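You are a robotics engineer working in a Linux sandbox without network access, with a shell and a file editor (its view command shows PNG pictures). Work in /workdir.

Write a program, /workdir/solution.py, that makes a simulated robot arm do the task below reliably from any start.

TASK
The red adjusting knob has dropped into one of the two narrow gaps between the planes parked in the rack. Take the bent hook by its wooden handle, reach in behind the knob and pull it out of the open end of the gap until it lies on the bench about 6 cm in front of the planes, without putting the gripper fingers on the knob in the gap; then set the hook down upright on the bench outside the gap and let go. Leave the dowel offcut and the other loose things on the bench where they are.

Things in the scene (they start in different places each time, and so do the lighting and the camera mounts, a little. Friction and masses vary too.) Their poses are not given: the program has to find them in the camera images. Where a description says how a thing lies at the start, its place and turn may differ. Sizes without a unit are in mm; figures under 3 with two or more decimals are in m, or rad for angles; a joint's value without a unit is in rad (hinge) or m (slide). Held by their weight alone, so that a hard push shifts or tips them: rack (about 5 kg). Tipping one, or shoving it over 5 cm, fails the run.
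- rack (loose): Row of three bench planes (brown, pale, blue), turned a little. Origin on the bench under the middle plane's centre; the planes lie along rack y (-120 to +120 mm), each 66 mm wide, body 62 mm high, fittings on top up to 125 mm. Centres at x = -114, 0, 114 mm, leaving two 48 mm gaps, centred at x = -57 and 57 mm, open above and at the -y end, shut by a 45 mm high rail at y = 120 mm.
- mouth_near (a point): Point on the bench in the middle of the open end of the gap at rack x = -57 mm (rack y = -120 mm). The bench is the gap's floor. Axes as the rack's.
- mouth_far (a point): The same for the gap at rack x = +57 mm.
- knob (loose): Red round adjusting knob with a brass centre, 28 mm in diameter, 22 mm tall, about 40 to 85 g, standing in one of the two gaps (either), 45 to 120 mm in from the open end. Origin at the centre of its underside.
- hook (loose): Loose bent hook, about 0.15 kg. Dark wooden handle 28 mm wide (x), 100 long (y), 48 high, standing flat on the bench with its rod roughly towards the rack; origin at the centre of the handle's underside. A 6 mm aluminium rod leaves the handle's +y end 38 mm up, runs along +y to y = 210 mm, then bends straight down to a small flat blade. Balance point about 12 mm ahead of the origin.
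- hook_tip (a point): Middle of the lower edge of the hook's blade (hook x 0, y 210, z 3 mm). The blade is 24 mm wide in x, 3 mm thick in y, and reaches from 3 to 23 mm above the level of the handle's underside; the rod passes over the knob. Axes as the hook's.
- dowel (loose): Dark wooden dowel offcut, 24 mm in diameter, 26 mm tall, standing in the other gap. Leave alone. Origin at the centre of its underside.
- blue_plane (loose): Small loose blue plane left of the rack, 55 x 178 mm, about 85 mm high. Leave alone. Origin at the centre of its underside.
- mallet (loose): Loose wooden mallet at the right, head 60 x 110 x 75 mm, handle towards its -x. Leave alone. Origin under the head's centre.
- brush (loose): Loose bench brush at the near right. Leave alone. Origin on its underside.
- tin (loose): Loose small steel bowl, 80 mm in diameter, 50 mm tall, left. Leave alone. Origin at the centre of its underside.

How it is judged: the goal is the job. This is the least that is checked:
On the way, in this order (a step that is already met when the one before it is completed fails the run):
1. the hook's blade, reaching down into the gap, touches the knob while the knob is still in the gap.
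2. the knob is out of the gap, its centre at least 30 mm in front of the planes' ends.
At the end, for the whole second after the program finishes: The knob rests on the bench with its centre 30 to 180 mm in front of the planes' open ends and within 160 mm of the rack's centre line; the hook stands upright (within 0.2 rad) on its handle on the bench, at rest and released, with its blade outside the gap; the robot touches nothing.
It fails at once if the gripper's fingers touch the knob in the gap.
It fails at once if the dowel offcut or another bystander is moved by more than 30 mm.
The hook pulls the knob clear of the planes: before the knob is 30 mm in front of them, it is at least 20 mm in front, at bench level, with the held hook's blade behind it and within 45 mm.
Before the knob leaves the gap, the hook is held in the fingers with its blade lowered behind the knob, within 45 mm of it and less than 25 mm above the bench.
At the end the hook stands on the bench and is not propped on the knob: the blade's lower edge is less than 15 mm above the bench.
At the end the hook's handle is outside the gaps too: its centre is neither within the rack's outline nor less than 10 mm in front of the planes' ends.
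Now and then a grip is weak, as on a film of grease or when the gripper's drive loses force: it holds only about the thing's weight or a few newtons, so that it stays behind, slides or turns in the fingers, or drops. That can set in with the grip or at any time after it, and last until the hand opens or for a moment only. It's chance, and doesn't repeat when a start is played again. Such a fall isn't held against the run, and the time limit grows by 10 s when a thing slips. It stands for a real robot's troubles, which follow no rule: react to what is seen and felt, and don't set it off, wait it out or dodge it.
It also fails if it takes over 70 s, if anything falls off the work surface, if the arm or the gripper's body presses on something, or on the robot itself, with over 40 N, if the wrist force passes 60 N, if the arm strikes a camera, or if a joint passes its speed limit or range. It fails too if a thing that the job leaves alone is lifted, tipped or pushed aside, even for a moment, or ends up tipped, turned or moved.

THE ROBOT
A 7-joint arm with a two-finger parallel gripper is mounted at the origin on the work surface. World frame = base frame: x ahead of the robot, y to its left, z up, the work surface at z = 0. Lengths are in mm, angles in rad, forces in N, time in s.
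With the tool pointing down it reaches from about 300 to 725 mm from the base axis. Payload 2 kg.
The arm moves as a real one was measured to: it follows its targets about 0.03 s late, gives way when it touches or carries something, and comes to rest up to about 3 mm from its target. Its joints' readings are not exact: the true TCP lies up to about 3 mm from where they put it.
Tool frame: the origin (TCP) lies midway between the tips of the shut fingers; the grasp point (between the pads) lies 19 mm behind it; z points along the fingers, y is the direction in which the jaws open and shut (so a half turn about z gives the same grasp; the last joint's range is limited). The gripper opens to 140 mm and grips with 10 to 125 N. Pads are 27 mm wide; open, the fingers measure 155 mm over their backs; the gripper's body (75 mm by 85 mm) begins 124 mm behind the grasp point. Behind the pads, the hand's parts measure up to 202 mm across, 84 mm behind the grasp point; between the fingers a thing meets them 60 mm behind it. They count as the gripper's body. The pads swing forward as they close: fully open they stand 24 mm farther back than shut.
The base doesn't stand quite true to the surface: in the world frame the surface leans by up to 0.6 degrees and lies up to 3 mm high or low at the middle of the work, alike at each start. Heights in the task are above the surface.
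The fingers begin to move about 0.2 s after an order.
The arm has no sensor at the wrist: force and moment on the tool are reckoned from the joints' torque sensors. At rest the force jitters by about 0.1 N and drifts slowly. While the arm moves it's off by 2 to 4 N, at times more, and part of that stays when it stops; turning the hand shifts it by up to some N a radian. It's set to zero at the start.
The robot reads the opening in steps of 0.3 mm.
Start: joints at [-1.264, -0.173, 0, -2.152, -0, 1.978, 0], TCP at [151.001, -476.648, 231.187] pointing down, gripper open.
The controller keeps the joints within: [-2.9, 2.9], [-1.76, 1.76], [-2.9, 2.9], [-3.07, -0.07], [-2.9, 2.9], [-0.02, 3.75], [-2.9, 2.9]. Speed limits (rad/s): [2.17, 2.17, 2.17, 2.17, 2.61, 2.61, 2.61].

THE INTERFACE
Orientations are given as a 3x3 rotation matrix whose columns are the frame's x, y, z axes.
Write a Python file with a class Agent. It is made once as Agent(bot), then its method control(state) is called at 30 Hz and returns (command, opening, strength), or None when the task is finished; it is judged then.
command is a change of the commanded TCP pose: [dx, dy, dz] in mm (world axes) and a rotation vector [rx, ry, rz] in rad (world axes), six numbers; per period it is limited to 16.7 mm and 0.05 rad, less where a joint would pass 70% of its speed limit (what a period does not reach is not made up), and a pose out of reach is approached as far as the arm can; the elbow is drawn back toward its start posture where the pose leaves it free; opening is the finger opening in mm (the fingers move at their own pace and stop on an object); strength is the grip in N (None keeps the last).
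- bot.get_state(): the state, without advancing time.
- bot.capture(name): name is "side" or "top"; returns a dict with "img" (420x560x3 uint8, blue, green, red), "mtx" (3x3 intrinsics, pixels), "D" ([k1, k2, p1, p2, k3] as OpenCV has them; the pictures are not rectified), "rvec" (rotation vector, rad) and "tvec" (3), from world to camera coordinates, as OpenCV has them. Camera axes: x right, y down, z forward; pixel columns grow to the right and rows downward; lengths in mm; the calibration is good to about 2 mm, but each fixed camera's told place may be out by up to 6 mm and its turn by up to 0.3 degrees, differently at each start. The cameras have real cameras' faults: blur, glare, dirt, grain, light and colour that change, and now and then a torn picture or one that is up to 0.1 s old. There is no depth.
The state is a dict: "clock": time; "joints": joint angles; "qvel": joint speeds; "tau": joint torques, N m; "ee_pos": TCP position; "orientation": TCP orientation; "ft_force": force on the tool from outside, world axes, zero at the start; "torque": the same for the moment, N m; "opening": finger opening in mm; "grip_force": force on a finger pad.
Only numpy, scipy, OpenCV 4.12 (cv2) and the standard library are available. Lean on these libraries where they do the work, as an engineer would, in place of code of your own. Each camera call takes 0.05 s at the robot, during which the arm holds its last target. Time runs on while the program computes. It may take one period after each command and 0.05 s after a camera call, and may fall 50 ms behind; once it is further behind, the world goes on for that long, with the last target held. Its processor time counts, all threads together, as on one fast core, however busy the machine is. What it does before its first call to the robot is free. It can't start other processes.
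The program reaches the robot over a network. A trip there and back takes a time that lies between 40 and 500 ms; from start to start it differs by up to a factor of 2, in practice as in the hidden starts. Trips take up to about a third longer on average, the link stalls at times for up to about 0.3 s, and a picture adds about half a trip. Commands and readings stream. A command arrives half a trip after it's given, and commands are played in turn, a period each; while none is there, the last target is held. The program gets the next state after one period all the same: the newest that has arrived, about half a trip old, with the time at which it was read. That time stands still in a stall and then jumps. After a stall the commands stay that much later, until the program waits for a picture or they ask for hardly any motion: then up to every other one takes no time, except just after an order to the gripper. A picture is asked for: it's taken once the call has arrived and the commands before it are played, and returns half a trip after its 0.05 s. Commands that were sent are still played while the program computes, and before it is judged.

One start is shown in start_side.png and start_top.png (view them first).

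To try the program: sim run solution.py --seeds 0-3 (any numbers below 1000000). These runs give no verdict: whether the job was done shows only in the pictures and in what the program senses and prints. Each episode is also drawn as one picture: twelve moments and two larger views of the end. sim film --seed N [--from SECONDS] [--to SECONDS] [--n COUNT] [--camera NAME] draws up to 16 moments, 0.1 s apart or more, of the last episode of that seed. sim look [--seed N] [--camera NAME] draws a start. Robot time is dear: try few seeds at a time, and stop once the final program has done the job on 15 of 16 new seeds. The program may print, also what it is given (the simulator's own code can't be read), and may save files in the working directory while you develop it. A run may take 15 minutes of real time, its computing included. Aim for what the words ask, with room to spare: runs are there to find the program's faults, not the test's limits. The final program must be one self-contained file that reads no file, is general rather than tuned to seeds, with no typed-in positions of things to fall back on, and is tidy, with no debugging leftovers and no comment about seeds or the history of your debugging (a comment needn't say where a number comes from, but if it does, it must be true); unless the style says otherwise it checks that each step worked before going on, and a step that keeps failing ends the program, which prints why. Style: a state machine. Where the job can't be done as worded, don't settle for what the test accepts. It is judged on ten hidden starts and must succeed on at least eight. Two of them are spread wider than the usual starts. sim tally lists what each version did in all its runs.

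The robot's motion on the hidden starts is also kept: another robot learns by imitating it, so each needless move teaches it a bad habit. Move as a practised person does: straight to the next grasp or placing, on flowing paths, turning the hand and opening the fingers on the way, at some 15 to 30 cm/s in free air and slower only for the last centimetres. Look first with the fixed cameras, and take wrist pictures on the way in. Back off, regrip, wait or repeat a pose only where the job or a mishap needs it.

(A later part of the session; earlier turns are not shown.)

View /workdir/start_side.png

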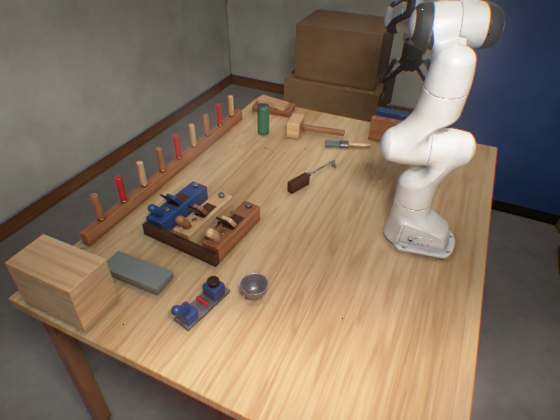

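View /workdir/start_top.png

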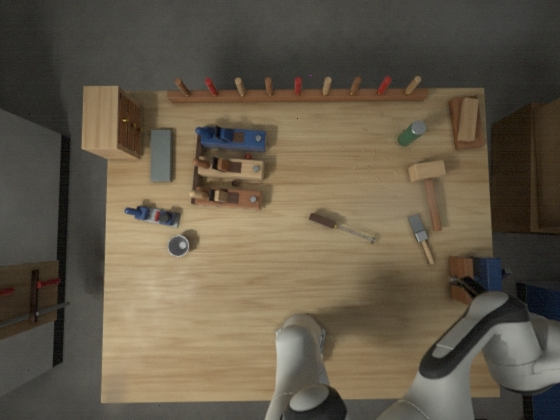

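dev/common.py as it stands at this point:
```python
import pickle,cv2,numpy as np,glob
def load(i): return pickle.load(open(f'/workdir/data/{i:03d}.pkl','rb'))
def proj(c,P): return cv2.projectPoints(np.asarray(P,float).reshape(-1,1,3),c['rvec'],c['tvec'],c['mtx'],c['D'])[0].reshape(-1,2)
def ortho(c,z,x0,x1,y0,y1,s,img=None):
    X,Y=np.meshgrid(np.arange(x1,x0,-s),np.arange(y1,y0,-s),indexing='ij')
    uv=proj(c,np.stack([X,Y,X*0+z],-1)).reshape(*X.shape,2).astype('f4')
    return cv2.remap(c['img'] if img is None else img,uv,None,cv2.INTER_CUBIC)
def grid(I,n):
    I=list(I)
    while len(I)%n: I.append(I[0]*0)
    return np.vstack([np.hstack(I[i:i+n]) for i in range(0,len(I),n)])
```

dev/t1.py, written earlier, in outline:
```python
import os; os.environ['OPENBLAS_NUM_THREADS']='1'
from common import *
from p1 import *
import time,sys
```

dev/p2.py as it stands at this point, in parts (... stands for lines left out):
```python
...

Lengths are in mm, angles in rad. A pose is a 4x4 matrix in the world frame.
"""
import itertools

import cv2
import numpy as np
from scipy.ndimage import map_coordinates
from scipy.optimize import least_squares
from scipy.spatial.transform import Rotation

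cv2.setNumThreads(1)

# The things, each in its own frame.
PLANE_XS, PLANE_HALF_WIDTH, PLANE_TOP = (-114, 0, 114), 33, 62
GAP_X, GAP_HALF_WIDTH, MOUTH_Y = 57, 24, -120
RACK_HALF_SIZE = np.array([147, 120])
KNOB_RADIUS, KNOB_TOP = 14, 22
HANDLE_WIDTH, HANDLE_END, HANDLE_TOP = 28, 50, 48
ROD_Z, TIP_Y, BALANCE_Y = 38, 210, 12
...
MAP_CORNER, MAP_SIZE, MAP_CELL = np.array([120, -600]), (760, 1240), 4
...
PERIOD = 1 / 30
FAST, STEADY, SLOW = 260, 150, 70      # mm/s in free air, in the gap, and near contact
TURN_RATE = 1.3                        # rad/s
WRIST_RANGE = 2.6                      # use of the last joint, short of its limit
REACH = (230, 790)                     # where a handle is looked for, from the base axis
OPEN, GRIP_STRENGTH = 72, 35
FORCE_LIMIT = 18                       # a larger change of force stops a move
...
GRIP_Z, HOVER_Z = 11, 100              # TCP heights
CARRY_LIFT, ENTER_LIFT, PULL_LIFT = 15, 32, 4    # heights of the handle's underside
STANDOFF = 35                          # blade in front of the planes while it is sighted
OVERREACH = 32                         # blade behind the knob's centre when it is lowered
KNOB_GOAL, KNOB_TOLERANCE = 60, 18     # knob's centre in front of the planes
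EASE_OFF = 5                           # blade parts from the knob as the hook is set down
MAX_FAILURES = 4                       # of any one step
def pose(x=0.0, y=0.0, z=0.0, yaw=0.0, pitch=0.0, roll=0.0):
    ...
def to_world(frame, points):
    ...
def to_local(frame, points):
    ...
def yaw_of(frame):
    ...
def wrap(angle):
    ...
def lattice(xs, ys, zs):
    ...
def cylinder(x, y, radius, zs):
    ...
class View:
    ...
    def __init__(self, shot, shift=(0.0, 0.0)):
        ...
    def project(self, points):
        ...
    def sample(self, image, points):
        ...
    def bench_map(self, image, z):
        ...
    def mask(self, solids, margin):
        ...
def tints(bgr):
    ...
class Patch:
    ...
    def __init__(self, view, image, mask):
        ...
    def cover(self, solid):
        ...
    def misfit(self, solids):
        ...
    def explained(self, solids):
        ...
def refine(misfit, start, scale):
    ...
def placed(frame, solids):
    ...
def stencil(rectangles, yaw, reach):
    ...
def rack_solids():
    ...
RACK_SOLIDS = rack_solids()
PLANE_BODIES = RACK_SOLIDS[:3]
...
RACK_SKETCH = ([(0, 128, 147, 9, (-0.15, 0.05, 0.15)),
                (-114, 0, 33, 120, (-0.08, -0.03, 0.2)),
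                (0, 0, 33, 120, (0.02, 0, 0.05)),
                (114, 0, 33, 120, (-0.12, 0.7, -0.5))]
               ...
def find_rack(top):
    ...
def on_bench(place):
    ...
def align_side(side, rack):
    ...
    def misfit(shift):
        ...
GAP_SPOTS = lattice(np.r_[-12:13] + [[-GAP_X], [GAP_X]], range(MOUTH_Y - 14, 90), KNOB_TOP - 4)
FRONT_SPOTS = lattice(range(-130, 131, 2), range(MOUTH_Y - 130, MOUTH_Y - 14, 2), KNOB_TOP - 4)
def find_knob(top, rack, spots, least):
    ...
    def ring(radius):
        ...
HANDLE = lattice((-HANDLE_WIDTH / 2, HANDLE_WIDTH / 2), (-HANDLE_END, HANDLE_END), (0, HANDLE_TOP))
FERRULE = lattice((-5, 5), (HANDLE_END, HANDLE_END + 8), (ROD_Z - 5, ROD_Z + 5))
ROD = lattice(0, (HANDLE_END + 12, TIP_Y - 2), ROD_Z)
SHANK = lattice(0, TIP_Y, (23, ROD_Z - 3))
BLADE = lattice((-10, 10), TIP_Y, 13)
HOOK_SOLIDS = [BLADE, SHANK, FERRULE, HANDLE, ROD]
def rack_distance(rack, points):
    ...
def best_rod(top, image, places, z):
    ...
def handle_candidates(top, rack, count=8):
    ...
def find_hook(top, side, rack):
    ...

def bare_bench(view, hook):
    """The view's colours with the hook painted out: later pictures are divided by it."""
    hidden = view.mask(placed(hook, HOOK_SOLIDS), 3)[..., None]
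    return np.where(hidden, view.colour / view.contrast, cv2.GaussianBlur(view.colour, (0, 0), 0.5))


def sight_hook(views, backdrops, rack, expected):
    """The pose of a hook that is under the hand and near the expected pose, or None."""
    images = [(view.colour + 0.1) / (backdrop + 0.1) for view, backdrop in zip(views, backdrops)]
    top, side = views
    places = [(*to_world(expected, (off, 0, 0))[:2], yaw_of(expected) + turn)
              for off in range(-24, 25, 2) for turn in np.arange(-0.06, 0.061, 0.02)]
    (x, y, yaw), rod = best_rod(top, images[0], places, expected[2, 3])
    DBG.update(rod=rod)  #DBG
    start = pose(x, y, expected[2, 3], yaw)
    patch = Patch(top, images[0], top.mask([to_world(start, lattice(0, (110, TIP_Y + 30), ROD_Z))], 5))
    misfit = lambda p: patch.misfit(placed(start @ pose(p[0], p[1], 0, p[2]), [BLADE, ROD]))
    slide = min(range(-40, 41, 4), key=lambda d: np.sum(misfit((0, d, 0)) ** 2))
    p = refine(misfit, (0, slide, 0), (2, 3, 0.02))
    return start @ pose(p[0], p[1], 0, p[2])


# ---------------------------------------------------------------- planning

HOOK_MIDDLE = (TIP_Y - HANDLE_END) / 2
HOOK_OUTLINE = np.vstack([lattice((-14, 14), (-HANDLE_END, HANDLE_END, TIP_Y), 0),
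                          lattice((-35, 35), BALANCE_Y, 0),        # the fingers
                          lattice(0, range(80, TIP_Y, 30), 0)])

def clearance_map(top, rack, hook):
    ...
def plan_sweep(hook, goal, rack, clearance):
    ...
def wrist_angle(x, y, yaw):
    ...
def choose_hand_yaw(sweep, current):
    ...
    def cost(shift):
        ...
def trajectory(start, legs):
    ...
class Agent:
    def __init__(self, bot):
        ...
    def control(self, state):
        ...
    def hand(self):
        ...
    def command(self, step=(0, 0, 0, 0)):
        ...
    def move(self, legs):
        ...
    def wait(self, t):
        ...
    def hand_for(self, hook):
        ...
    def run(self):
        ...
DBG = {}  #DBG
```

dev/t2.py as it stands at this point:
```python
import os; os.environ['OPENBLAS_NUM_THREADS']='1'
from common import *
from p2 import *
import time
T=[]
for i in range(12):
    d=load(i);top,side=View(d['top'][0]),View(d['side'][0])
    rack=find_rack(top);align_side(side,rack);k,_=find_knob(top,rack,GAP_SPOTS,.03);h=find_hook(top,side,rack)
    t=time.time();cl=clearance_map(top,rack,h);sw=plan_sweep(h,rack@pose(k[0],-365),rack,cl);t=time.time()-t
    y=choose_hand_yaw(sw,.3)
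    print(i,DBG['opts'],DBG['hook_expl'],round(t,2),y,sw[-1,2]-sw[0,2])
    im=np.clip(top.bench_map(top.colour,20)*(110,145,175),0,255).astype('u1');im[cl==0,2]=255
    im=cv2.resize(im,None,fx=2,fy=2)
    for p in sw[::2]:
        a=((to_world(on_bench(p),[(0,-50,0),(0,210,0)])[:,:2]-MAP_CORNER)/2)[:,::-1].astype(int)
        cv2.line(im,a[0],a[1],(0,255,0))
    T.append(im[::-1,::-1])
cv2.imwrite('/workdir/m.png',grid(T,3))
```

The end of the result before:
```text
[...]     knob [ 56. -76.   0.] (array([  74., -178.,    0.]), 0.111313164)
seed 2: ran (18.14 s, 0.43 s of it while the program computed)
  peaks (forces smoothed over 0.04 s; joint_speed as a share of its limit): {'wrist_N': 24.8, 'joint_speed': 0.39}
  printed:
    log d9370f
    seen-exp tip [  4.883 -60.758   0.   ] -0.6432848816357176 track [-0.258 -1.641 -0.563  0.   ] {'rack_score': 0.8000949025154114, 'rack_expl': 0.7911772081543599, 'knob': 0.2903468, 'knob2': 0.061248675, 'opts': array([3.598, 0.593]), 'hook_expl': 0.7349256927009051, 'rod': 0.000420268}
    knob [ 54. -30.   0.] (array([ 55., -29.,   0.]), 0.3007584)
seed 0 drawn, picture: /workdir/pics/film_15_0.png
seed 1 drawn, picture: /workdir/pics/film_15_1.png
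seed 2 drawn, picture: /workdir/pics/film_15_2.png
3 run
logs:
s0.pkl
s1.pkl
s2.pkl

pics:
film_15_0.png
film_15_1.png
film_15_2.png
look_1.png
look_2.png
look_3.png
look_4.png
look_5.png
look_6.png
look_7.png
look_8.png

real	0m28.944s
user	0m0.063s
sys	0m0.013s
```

```bash
cd /workdir; cat > dev/v3.py <<'E'
from common import *
import sys
T=[]
for s in sys.argv[1:]:
    L=pickle.load(open(f'/workdir/logs/s{s}.pkl','rb'))
    for cam in('top','side'):
      for n,i,c in [p for p in L['pics'] if p[0]==cam][1:5]:
        u=proj(c,L['st'][L['pics'][2][1]]['ee_pos']+(0,120,0))[0]
        im=cv2.getRectSubPix(c['img'],(160,110),tuple(map(float,np.rint(u)+.5)))
        T.append(cv2.resize(cv2.convertScaleAbs(im,alpha=170/np.median(im[...,2])),None,fx=3,fy=3,interpolation=cv2.INTER_CUBIC))
cv2.imwrite('/workdir/m.png',grid(T,4))
E
python3 dev/v3.py 0 1 2; cat > dev/tr.py <<'E'
import pickle,sys,numpy as np
np.set_printoptions(precision=1,suppress=True,linewidth=200)
L=pickle.load(open(f'/workdir/logs/s{sys.argv[1]}.pkl','rb'))
a,b,c=map(int,sys.argv[2:5])
for i,s in list(enumerate(L['st']))[a:b:c]: print(i,s['step'],'%.2f'%s['clock'],s['target'],s['hand']-s['target'],s['ft_force'],s['order'],'%.1f %.1f'%(s['opening'],s['grip_force']),s['orientation'][:2,2]*1000,'%.2f'%s['joints'][6])
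E
python3 dev/tr.py 1 0 1000 6
```

View /workdir/m.png

View /workdir/pics/film_15_1.png

```text
0  0.00 [ 150.8 -475.6  230.4    0.3] [-0.1 -0.1  0.   0. ] [0. 0. 0.] 72 139.9 0.0 [-0.6  1.9] -0.00
6  1.07 [ 165.1 -464.9  223.9    0.3] [-14.4 -10.7   6.5   0.1] [-0.1 -0.  -0. ] 72 139.9 0.0 [-0.7  1.9] -0.00
12  1.30 [ 202.9 -436.8  206.7    0.1] [-48.3 -36.1  22.    0.2] [-2.3 -0.5  2.5] 72 135.8 0.0 [-1.3  4.3] 0.03
18  1.47 [ 242.1 -407.6  188.8   -0. ] [-58.5 -44.6  27.    0.2] [-0.6 -0.4 -0.8] 72 94.7 0.0 [-1.1  7.3] 0.20
24  1.67 [ 281.3 -378.4  171.    -0.2] [-57.7 -43.4  27.    0.2] [-1.2  0.1 -0.9] 72 72.0 0.0 [-3.1  3.8] 0.43
30  1.88 [ 320.4 -349.2  153.1   -0.3] [-57.9 -43.1  27.    0.2] [-1.6 -0.   0.7] 72 72.0 0.0 [-1.5  3.9] 0.67
36  2.10 [ 359.6 -320.1  135.3   -0.5] [-53.2 -39.   25.2   0.2] [-3.  -0.4 -1.2] 72 72.0 0.0 [-1.2  2.1] 0.95
42  2.25 [ 398.8 -290.9  117.4   -0.6] [-62.9 -46.6  29.3   0.2] [-1.9  1.5  0.1] 72 72.0 0.0 [-0.8  2.3] 1.13
48  2.48 [ 431.7 -266.4   97.6   -0.8] [-50.  -35.4  27.9   0.2] [-5.  -0.  -0.1] 72 72.0 0.0 [3.4 4.5] 1.43
54  2.70 [ 437.  -262.4   69.3   -0.8] [-13.8  -8.7  36.8   0.1] [-4.7  1.3  0.4] 72 72.0 0.0 [3.  4.3] 1.71
60  2.89 [ 437.  -262.4   41.8   -0.8] [ 1.7  2.9 40.7  0. ] [-5.   1.7  1. ] 72 72.0 0.0 [-0.7  4.2] 1.82
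66  3.09 [ 437.  -262.4   25.7   -0.8] [-1.1 -1.1 27.4  0. ] [-6.3  0.6 -0.6] 72 72.0 0.0 [-0.2  5.2] 1.83
72  3.28 [ 437.  -262.4   13.4   -0.8] [ 0.3  0.7 19.9  0. ] [-4.5  1.  -0.4] 72 72.0 0.0 [0.  4.2] 1.85
78  3.48 [ 437.  -262.4   11.    -0.8] [-0.1 -0.6  9.4  0. ] [-4.9  1.1  0.9] 72 72.0 0.0 [0.3 3.5] 1.85
84  3.70 [ 437.  -262.4   11.    -0.8] [ 0.4 -0.3 -0.1  0. ] [-4.3  1.3 -2.1] 0 72.0 0.0 [0.8 3.2] 1.86
90  3.89 [ 437.  -262.4   11.    -0.8] [ 0.2 -1.1  0.1  0. ] [-4.7  2.2 -1.4] 0 72.0 0.0 [-0.2 -0. ] 1.86
96  4.09 [ 437.  -262.4   11.    -0.8] [ 0.5 -1.7  0.2  0. ] [-3.4  1.8 -1.7] 0 41.2 0.0 [ 0.1 -2.1] 1.86
102  4.29 [ 437.  -262.4   11.    -0.8] [ 0.7 -1.6  0.7 -0. ] [-4.8  1.9 -2.2] 0 27.1 35.1 [ 0.8 -3. ] 1.85
108  4.48 [ 437.  -262.4   11.    -0.8] [ 0.7 -1.6  0.7 -0. ] [-4.8  2.  -0.1] 0 27.1 35.4 [ 0.7 -2.8] 1.85
114  4.67 [ 437.  -262.4   11.    -0.8] [ 0.7 -1.6  0.7 -0. ] [-4.8  2.  -0.1] 0 27.1 35.4 [ 0.6 -2.7] 1.85
120  4.88 [ 437.  -262.4   11.    -0.8] [ 0.7 -1.6  0.7 -0. ] [-4.8  2.  -0.1] 0 27.1 35.4 [ 0.6 -2.7] 1.84
126  5.10 [ 437.  -262.4   11.5   -0.8] [ 0.7 -1.6  0.2 -0. ] [-4.7  2.  -0.2] 0 27.1 35.4 [ 0.5 -2.7] 1.84
132  5.29 [ 437.5 -261.3   20.    -0.8] [ 0.2 -2.7 -8.3 -0. ] [-4.7  2.  -0.2] 0 27.1 35.4 [ 0.5 -2.6] 1.84
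138  5.48 [ 448.8 -233.5   25.9   -0.6] [-11.  -30.7 -13.5  -0.1] [-5.2  1.8 -3.7] 0 27.1 35.1 [ 1.2 -2.7] 1.84
144  5.70 [ 468.6 -185.7   26.    -0.4] [-27.3 -70.7  -0.6  -0.3] [-7.2 -3.9 -0.1] 0 27.1 35.1 [ 0.6 -5.5] 1.79
150  5.88 [ 488.7 -137.8   26.2   -0.3] [-29.4 -71.5  -0.6  -0.3] [-4.7  1.4 -2.4] 0 27.1 35.1 [-2.9  0.8] 1.71
156  6.08 [508.3 -90.2  31.4  -0.1] [-29.8 -71.5  -5.8  -0.3] [-2.1 -1.2 -0.5] 0 27.1 35.1 [0.  0.7] 1.62
162  6.28 [525.9 -45.9  40.4   0.1] [-28.2 -69.4 -13.2  -0.3] [-2.7 -0.5 -3.2] 0 27.1 35.1 [ 4.8 -0.3] 1.54
168  6.48 [531.  -33.   43.    0.1] [-13.1 -33.6  -7.2  -0.1] [ 1.1 -1.4 -2.8] 0 27.1 35.1 [5.2 0.2] 1.47
174  7.42 [531.1 -31.9  43.    0.1] [-0.4 -1.8 -0.3  0. ] [ 0.6  0.4 -1.5] 0 27.1 35.1 [0.9 0.3] 1.42
180  7.61 [532.3 -20.9  43.    0.1] [ -1.6 -13.3  -0.4  -0. ] [ 0.6  0.7 -1.6] 0 27.1 35.1 [ 0.8 -0.1] 1.42
186  7.81 [530.3   3.2  43.    0.2] [  0.8 -32.8  -0.5  -0. ] [ 0.9 -0.6 -0.5] 0 27.1 35.0 [ 0.5 -1.1] 1.42
192  8.01 [526.1  32.8  43.    0.2] [  6.2 -43.2  -0.3   0. ] [ 1.4 -1.1 -0.7] 0 27.1 35.1 [ 1.2 -0.2] 1.44
198  8.21 [522.   61.6  42.6   0.2] [  6.4 -42.3  -0.7   0. ] [ 0.3  1.4 -1.7] 0 27.1 35.1 [-2.6  0.1] 1.50
204  8.39 [520.4  73.1  34.    0.2] [  3.9 -26.8   8.8   0. ] [-0.8  0.2 -1.2] 0 27.1 35.1 [-1.9 -0.8] 1.55
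210  8.60 [520.4  73.2  20.4   0.2] [-0.5 -0.9 20.4  0. ] [-0.9  2.5 -0.3] 0 27.1 35.1 [-1.9 -0.3] 1.60
216  8.81 [520.4  73.2  15.    0.2] [-1.1 -1.3 11.4 -0. ] [-0.5  0.5 -0.8] 0 27.1 35.1 [-3.5  2.4] 1.60
222  9.71 [520.6  72.1  15.    0.2] [-0.5 -0.1 -0.7  0. ] [-0.4  0.3 -1. ] 0 27.1 35.1 [-1.8  0.8] 1.60
228  9.90 [522.   61.6  15.    0.2] [-1.9 10.  -0.7  0. ] [-1.   0.6 -1.3] 0 27.1 35.1 [-1.7 -0. ] 1.60
234  10.10 [524.4  44.7  15.    0.2] [-3.3 20.  -0.8 -0. ] [ 0.   0.9 -1.2] 0 27.1 35.1 [-1.3 -2.3] 1.59
240  10.26 [527.7  21.4  15.    0.2] [-5.1 30.6 -0.9 -0. ] [ 0.4  0.5 -1.7] 0 27.1 35.0 [-1.2 -2.7] 1.56
246  10.49 [531.   -2.4  15.    0.2] [-5.1 30.2 -0.2 -0. ] [1.  2.4 0.1] 0 27.1 35.0 [ 0.5 -3. ] 1.51
252  10.71 [534.3 -25.5  15.    0.2] [-4.5 27.8  0.1 -0. ] [ 0.1  0.7 -1.7] 0 27.1 35.0 [ 2.9 -3. ] 1.46
258  10.90 [536.6 -41.5  15.    0.2] [-3.5 21.  -0.2 -0. ] [ 1.3  1.3 -1.4] 0 27.1 34.8 [ 2.9 -3. ] 1.41
264  11.09 [537.2 -46.1  15.    0.2] [-1.6  6.7 -0.1 -0. ] [ 0.1  1.3 -2.1] 0 27.1 34.8 [ 2.7 -3. ] 1.37
270  11.29 [537.  -44.8  13.7   0.2] [-0.1 -2.7  1.1 -0. ] [-0.2 -1.  -2.3] 0 27.1 34.8 [ 2.4 -2.6] 1.35
276  11.48 [536.5 -41.3  10.1   0.2] [ 0.5 -6.4  4.7 -0. ] [ 0.1 -0.6 -2. ] 0 27.1 34.8 [ 2.3 -2.3] 1.35
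282  12.43 [536.5 -41.2  10.    0.2] [ 0.1 -1.6  1.8  0. ] [-0.5 -1.2 -0.1] 72 27.1 35.4 [-0.4 -1.1] 1.35
288  12.64 [536.5 -41.2  10.    0.2] [ 0.1 -1.6  1.8  0. ] [-0.6 -1.   0.2] 72 27.1 35.4 [-0.4 -1.1] 1.35
294  12.85 [536.5 -41.2  10.    0.2] [-0.2 -1.5  1.3  0. ] [-0.  -0.7 -1.4] 72 47.3 0.0 [-1.3 -1.1] 1.35
300  13.05 [536.5 -41.2  10.    0.2] [-0.1 -1.5  1.   0. ] [ 0.2 -0.9 -1.1] 72 72.0 0.0 [-1.  -1.3] 1.35
306  13.24 [536.5 -41.2  10.    0.2] [-0.1 -1.5  0.9  0. ] [ 0.1 -0.9 -1.2] 72 72.0 0.0 [-1.  -1.5] 1.35
312  13.43 [536.5 -41.2  11.7   0.2] [-0.1 -1.5 -0.8  0. ] [ 0.2 -0.9 -1. ] 72 72.0 0.0 [-1.1 -1.6] 1.35
318  13.64 [536.5 -41.2  44.8   0.2] [ -0.1  -1.5 -33.8  -0. ] [ 0.3 -0.8 -1. ] 72 72.0 0.0 [-1.1 -1.8] 1.35
324  13.85 [536.5 -41.2  93.9   0.2] [  2.2  -1.9 -72.7  -0. ] [ 0.1  1.7 -5. ] 72 72.0 0.0 [ 5.7 -2.7] 1.35
330  14.04 [536.5 -41.2 109.9   0.2] [  2.6  -2.  -33.5  -0. ] [0.4 0.3 1.6] 72 72.0 0.0 [ 8.8 -3.5] 1.35
```

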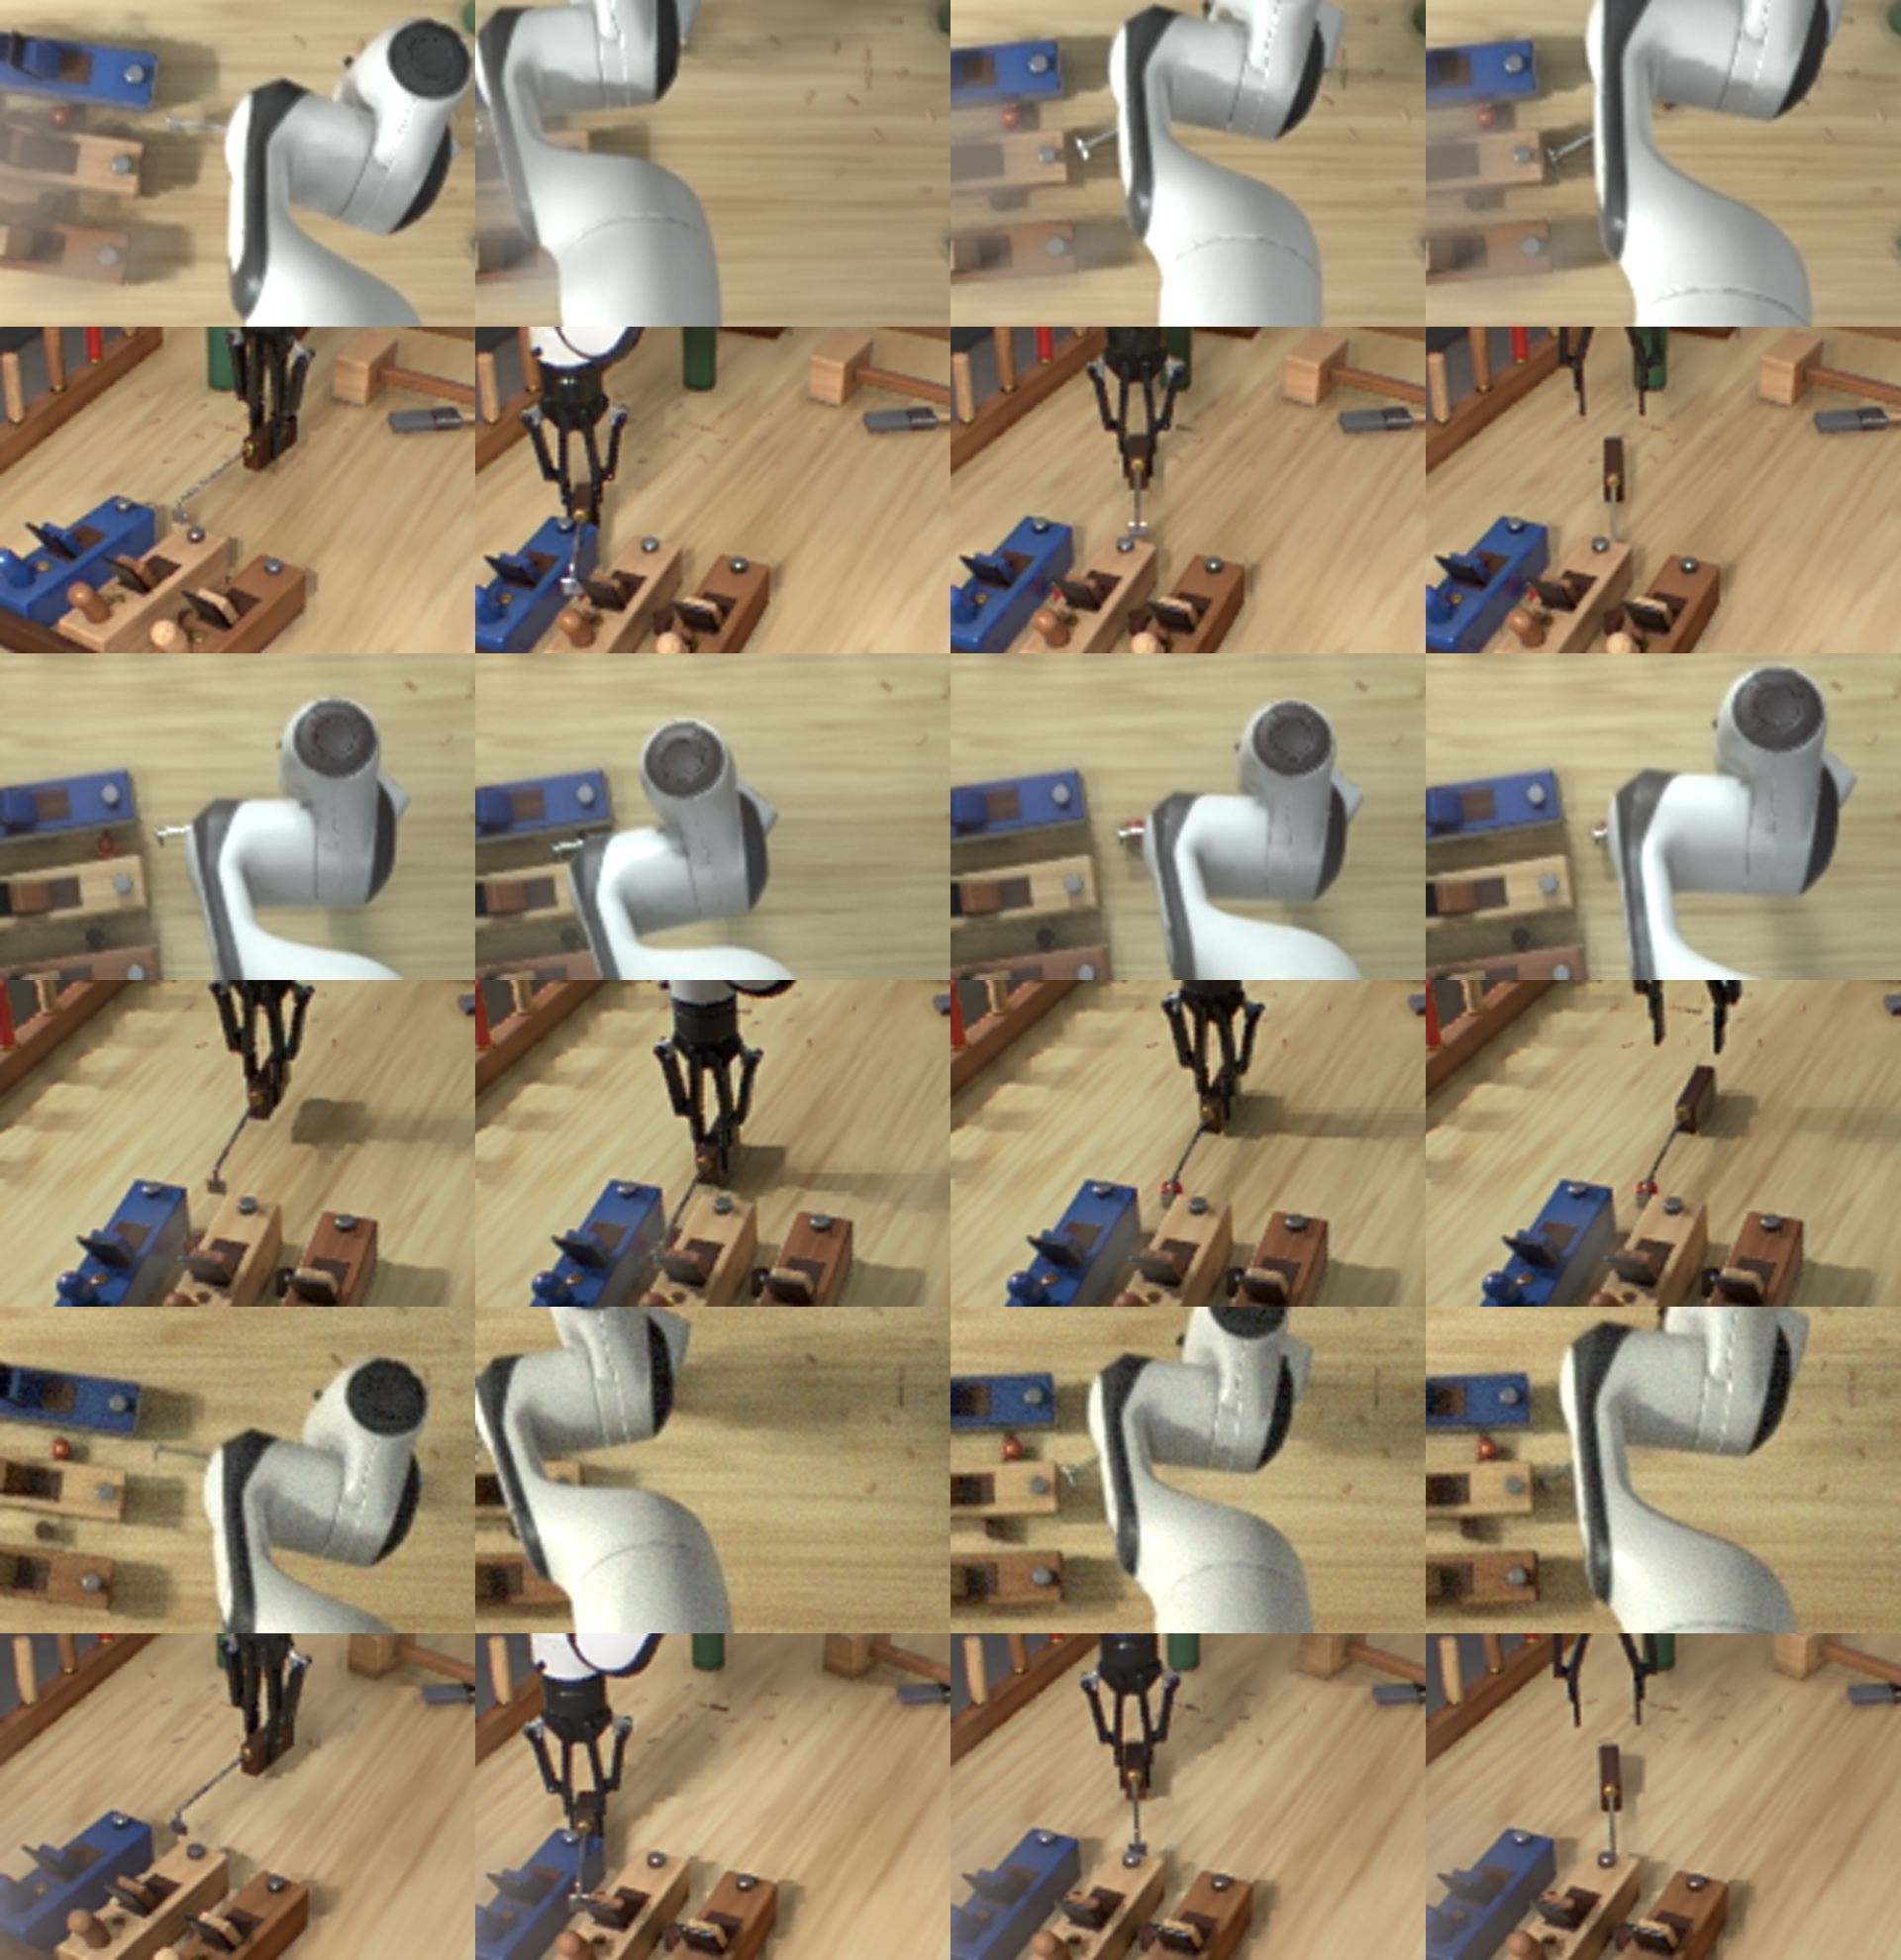

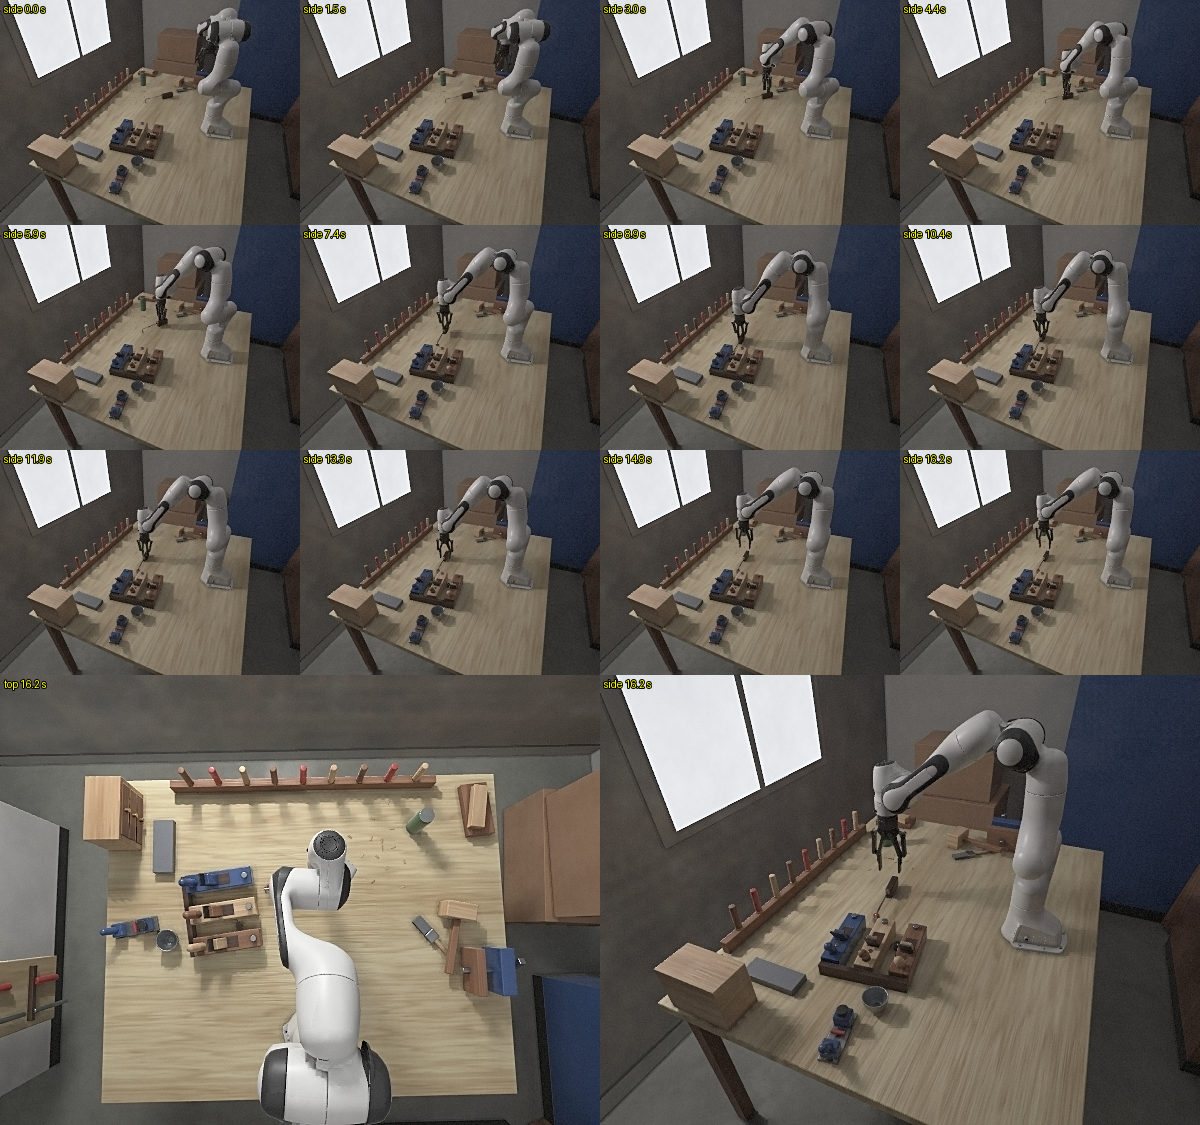

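```bash
cd /workdir; python3 dev/tr.py 0 215 330 5; python3 - <<'E'
s=open('dev/p2.py').read()
a=s.index("def sight_hook(");b=s.index("# ---------------------------------------------------------------- planning")
s=s[:a]+'''def arm_solids(hand):
    """Boxes round the wrist and the forearm, which bulges to the left, for a hand place."""
    x, y, z, _ = hand
    return placed(pose(x, y, z, np.arctan2(y, x)), [lattice((-90, 55), (-70, 60), (150, 440)),
                                                    lattice((-320, -40), (-70, 132), (330, 400))])


def in_view(top, hand, points):
    """Whether the top camera sees the points past the arm."""
    return not top.sample(top.mask(arm_solids(hand), 1), points).any()


# Points on the rod, the blade and the brass ferrule, with the weight of each part's evidence.
THIN_PARTS = ((lattice(0, np.linspace(110, TIP_Y - 2, 15), ROD_Z), 1.0),
              (lattice((-8, 8), TIP_Y, (9, 18)), 0.7),
              (lattice(0, HANDLE_END + 5, ROD_Z), 0.7))


class ThinParts:
    """Tells how well a picture shows the hook's thin parts near an expected pose."""

    def __init__(self, view, backdrop, blockers, expected):
        around = lattice((-70, 70), (-30, 330), (-40, 70))
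        pixels = view.project(to_world(expected, around))
        low = np.maximum(pixels.min(axis=0).astype(int) - 4, 0)
        high = pixels.max(axis=0).astype(int) + 5
        crop = np.s_[low[1]:high[1], low[0]:high[0]]
        change = tints((view.colour[crop] + 0.1) / (backdrop[crop] + 0.1))
        visible = 1 - view.mask(blockers, 1)[crop].astype(np.float32)
        thin = (change - median_filter(change, (9, 9, 1))) * visible[..., None]
        self.image = cv2.GaussianBlur(np.dstack([thin, visible]), (0, 0), 0.8)
        self.image[..., :3] /= 0.003 + 1.5 * np.median(np.r_[0, abs(self.image[visible > 0, :3]).ravel()])
        self.parts = []
        for points, weight in THIN_PARTS:
            centre = view.project(to_world(expected, points))
            dx, dy, dz = (view.project(to_world(expected, points + unit)) - centre for unit in np.eye(3))
            share = (points[:, 1:2] - BALANCE_Y) / (TIP_Y - BALANCE_Y)
            slopes = np.array([dx, dy, dz * share, dz * (1 - share)], np.float32)
            self.parts.append(((centre - low).astype(np.float32), slopes, weight))

    def evidence(self, offsets):
        """A score for each offset (across, along, rise of the tip, rise of the handle)."""
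        total = 0
        for centre, slopes, weight in self.parts:
            pixels = centre + np.tensordot(offsets.astype(np.float32), slopes, 1)
            sums = np.einsum("ijk->ik", cv2.remap(self.image, pixels, None, cv2.INTER_LINEAR))
            total += weight * np.linalg.norm(sums[:, :3], axis=1) / np.sqrt(sums[:, 3] + 0.5)
        return total


def sight_hook(views, backdrops, rack, hand, expected):
    """Where the tip of the hook under the hand is, as (across, along, up) from its expected place.

    None if either camera fails to show it.
    """
    planes = placed(rack, PLANE_BODIES)
    witnesses = [ThinParts(view, backdrop, blockers, expected)
                 for view, backdrop, blockers in zip(views, backdrops, (planes + arm_solids(hand), planes))]

    def best(*ranges):
        offsets = np.stack(np.meshgrid(*ranges), -1).reshape(-1, 4)
        scores = sum(np.sqrt(witness.evidence(offsets)) for witness in witnesses)
        doubt = np.log1p(np.sum((offsets / (15, 25, 8, 8)) ** 2, axis=1))
        return offsets[np.argmax(scores - 0.15 * doubt)]

    rises = np.arange(-36, 13, 6)
    rises = rises[rises > -expected[2, 3] - 9]
    offset = best(np.arange(-20, 21, 2.5), np.arange(-52, 73, 4), rises, rises[::2])
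    offset = best(*(centre + np.arange(-span, span + 1) for centre, span in zip(offset, (2, 4, 4, 7))))
    DBG.update(offset=offset, ev=[w.evidence(offset[None])[0] for w in witnesses], wit=witnesses)  #DBG
    if min(witness.evidence(offset[None])[0] for witness in witnesses) < 5:
        return None
    return offset[:3]


'''+s[b:]
s=s.replace("import map_coordinates","import map_coordinates, median_filter")
open('dev/p3.py','w').write(s)
E
cat > dev/t3.py <<'E'
import os; os.environ['OPENBLAS_NUM_THREADS']='1'
from common import *
from t1 import draw
from p3 import *
import time,sys
T=[]
for s in (0,1,2):
    L=pickle.load(open(f'/workdir/logs/s{s}.pkl','rb'));P=L['pics']
    top,side=View(P[0][2]),View(P[1][2]);rack=find_rack(top);align_side(side,rack);h=find_hook(top,side,rack)
    B=[bare_bench(v,h) for v in(top,side)]
    st=L['st'][P[2][1]-1];V=View(P[3][2]),View(P[2][2],side.shift);e0=pose(*st['target'])@st['held']
    for d in [(8,-30,25),(-10,20,15),(50,0,0),(-50,0,0),(0,0,0)]:
        e=e0@pose(*d);t=time.time();o=sight_hook(V,B,rack,st['target'],e);print(s,d,DBG['offset']+(*d,d[2]),np.array(DBG['ev']),round(time.time()-t,3))
    for v,w in zip(V,DBG['wit']):
        T.append(draw(v,placed(e@pose(*DBG['offset'][:3]),[BLADE,FERRULE])+arm_solids(st['target']),to_world(e,(0,150,0)),np.array((60,60)),4))
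        T.append(cv2.resize(np.clip(128+w.image[...,:3]*15,0,255).astype('u1'),T[-1].shape[:2]))
cv2.imwrite('/workdir/m.png',grid(T,4))
E
python3 dev/t3.py
```

View /workdir/m.png

```text
215  8.81 [ 602.9 -160.2   43.     0.2] [-13.2 -12.9  -0.5  -0.1] [ 1.  -0.1 -2.8] 0 27.1 34.9 [3.4 0.9] 1.22
220  8.97 [ 611.2 -152.    43.     0.2] [-11.5 -13.7  -0.2  -0.1] [ 2.1 -2.8 -1.9] 0 27.1 34.9 [ 7.6 -0.2] 1.18
225  9.12 [ 619.5 -143.9   43.     0.3] [-10.5 -15.4   0.3  -0.1] [ 3.  -2.3 -2.2] 0 27.1 35.1 [11.9 -1.2] 1.15
230  9.30 [ 627.8 -135.7   43.     0.3] [ -8.  -15.8   0.8  -0.1] [ 5.7 -2.7 -1.5] 0 27.1 35.5 [16.8 -2.3] 1.12
235  9.45 [ 636.1 -127.5   43.     0.4] [ -7.1 -17.3   1.2  -0.1] [ 5.9 -3.2 -2.6] 0 27.1 36.3 [20.8 -3.2] 1.09
240  9.64 [ 644.4 -119.3   43.     0.4] [ -5.  -17.3   1.4  -0.1] [ 7.4 -4.5 -2. ] 0 27.1 36.9 [24.2 -3.5] 1.05
245  9.81 [ 652.  -108.5   43.     0.5] [ -3.5 -22.8   2.4  -0.1] [ 9.7 -6.2 -0.9] 0 27.1 38.6 [29.8 -5.5] 1.01
250  9.93 [656.5 -87.1  43.    0.5] [ -0.5 -37.3   2.3  -0.1] [ 9.4 -5.6 -0.1] 0 27.1 39.8 [31.6 -5.4] 0.99
255  10.14 [660.1 -62.4  43.    0.5] [  6.4 -49.3   2.3  -0. ] [12.1 -5.2 -1.9] 0 27.1 39.9 [34.2 -5.1] 0.96
260  10.30 [663.8 -37.7  43.    0.5] [  6.6 -50.7   2.2  -0. ] [11.8 -5.8 -2. ] 0 27.1 42.1 [33.3 -2.6] 0.98
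265  10.44 [667.4 -12.9  43.    0.5] [  6.3 -52.7   2.6  -0. ] [10.8 -3.6 -2.7] 0 27.1 42.4 [34.2 -3. ] 1.02
270  10.62 [671.   11.8  43.    0.5] [  4.2 -58.6   2.4  -0. ] [  8.4 -13.5  -0.4] 0 27.1 43.4 [ 29.4 -11.4] 1.06
275  10.81 [674.4  35.4  42.4   0.5] [  1.9 -58.1   2.4  -0. ] [  4.7 -12.8  -1. ] 0 27.1 38.2 [ 22.6 -13.5] 1.10
280  10.97 [675.9  45.4  35.5   0.5] [  0.7 -37.7   7.5  -0. ] [ 4.2 -9.8 -3. ] 0 27.1 35.7 [ 15.  -11.7] 1.13
285  11.12 [675.9  45.7  24.    0.5] [  2.3 -22.1  21.2   0. ] [ -0.3 -15.    3.9] 0 27.1 35.7 [ 10.9 -16.5] 1.15
290  11.31 [675.9  45.7  16.    0.5] [  4.5 -15.2  28.4   0. ] [ -2.7 -13.6  17.6] 0 27.1 37.2 [ 11.5 -18.4] 1.16
295  11.47 [675.9  45.6  15.    0.5] [  4.6 -16.5  23.7   0. ] [ -2.9 -15.1  23.6] 0 27.1 38.8 [  9.8 -18.6] 1.16
300  12.36 [675.4  42.3  15.    0.5] [  4.3 -16.    8.5   0. ] [ -0.7 -16.5  14. ] 0 27.1 39.6 [  5.5 -23.3] 1.16
305  12.53 [673.9  31.7  15.    0.5] [ 5.8 -5.6  8.5  0. ] [ -0.6 -15.3  13.9] 0 27.1 39.6 [  5.4 -23.1] 1.16
310  12.69 [671.7  17.1  15.    0.5] [ 7.7  8.6  8.3 -0. ] [ 0.2 -8.7 12.9] 0 27.1 39.5 [  5.7 -16.8] 1.15
315  12.82 [668.9  -2.1  15.    0.5] [10.1 27.   7.7 -0. ] [ 2.2 -0.6 11.2] 0 27.1 39.3 [ 8.7 -6.1] 1.14
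320  13.03 [666.  -21.9  15.    0.5] [ 9.3 36.6  6.6  0. ] [-1.3  6.  10.8] 0 27.1 39.3 [7.  3.2] 1.11
325  13.18 [663.2 -41.7  15.    0.5] [ 7.8 36.7  6.7 -0. ] [-3.4  6.1 11. ] 0 27.1 39.3 [3.8 2.3] 1.08
0 (8, -30, 25) [4.5 6.  3.  3. ] [42.051 60.583] 0.115
0 (-10, 20, 15) [3. 7. 5. 4.] [40.931 63.256] 0.113
0 (50, 0, 0) [ 28. -23. -23. -17.] [11.186 61.984] 0.101
0 (-50, 0, 0) [-30. -46.  14. -11.] [ 1.924 29.428] 0.091
0 (0, 0, 0) [4. 6. 2. 4.] [41.061 63.481] 0.096
1 (8, -30, 25) [-0.5  5.  -2.   3. ] [75.685 73.5  ] 0.098
1 (-10, 20, 15) [-1.  6. -1.  6.] [71.777 75.274] 0.097
1 (50, 0, 0) [ 28. -49. -40. -40.] [ 0.   47.92] 0.097
1 (-50, 0, 0) [-32. -11.  16.  19.] [ 2.099 18.348] 0.095
1 (0, 0, 0) [-1.  6. -1.  2.] [73.827 75.478] 0.087
2 (8, -30, 25) [ 6.5  3.   4.  11. ] [12.298 57.607] 0.098
2 (-10, 20, 15) [ 5.  6.  7. 13.] [11.767 59.637] 0.111
2 (50, 0, 0) [ 28. -25. -20.  -9.] [ 4.813 57.866] 0.101
2 (-50, 0, 0) [-36. -29.  16.  14.] [ 4.277 28.752] 0.115
2 (0, 0, 0) [7. 3. 5. 6.] [11.855 59.401] 0.112
```

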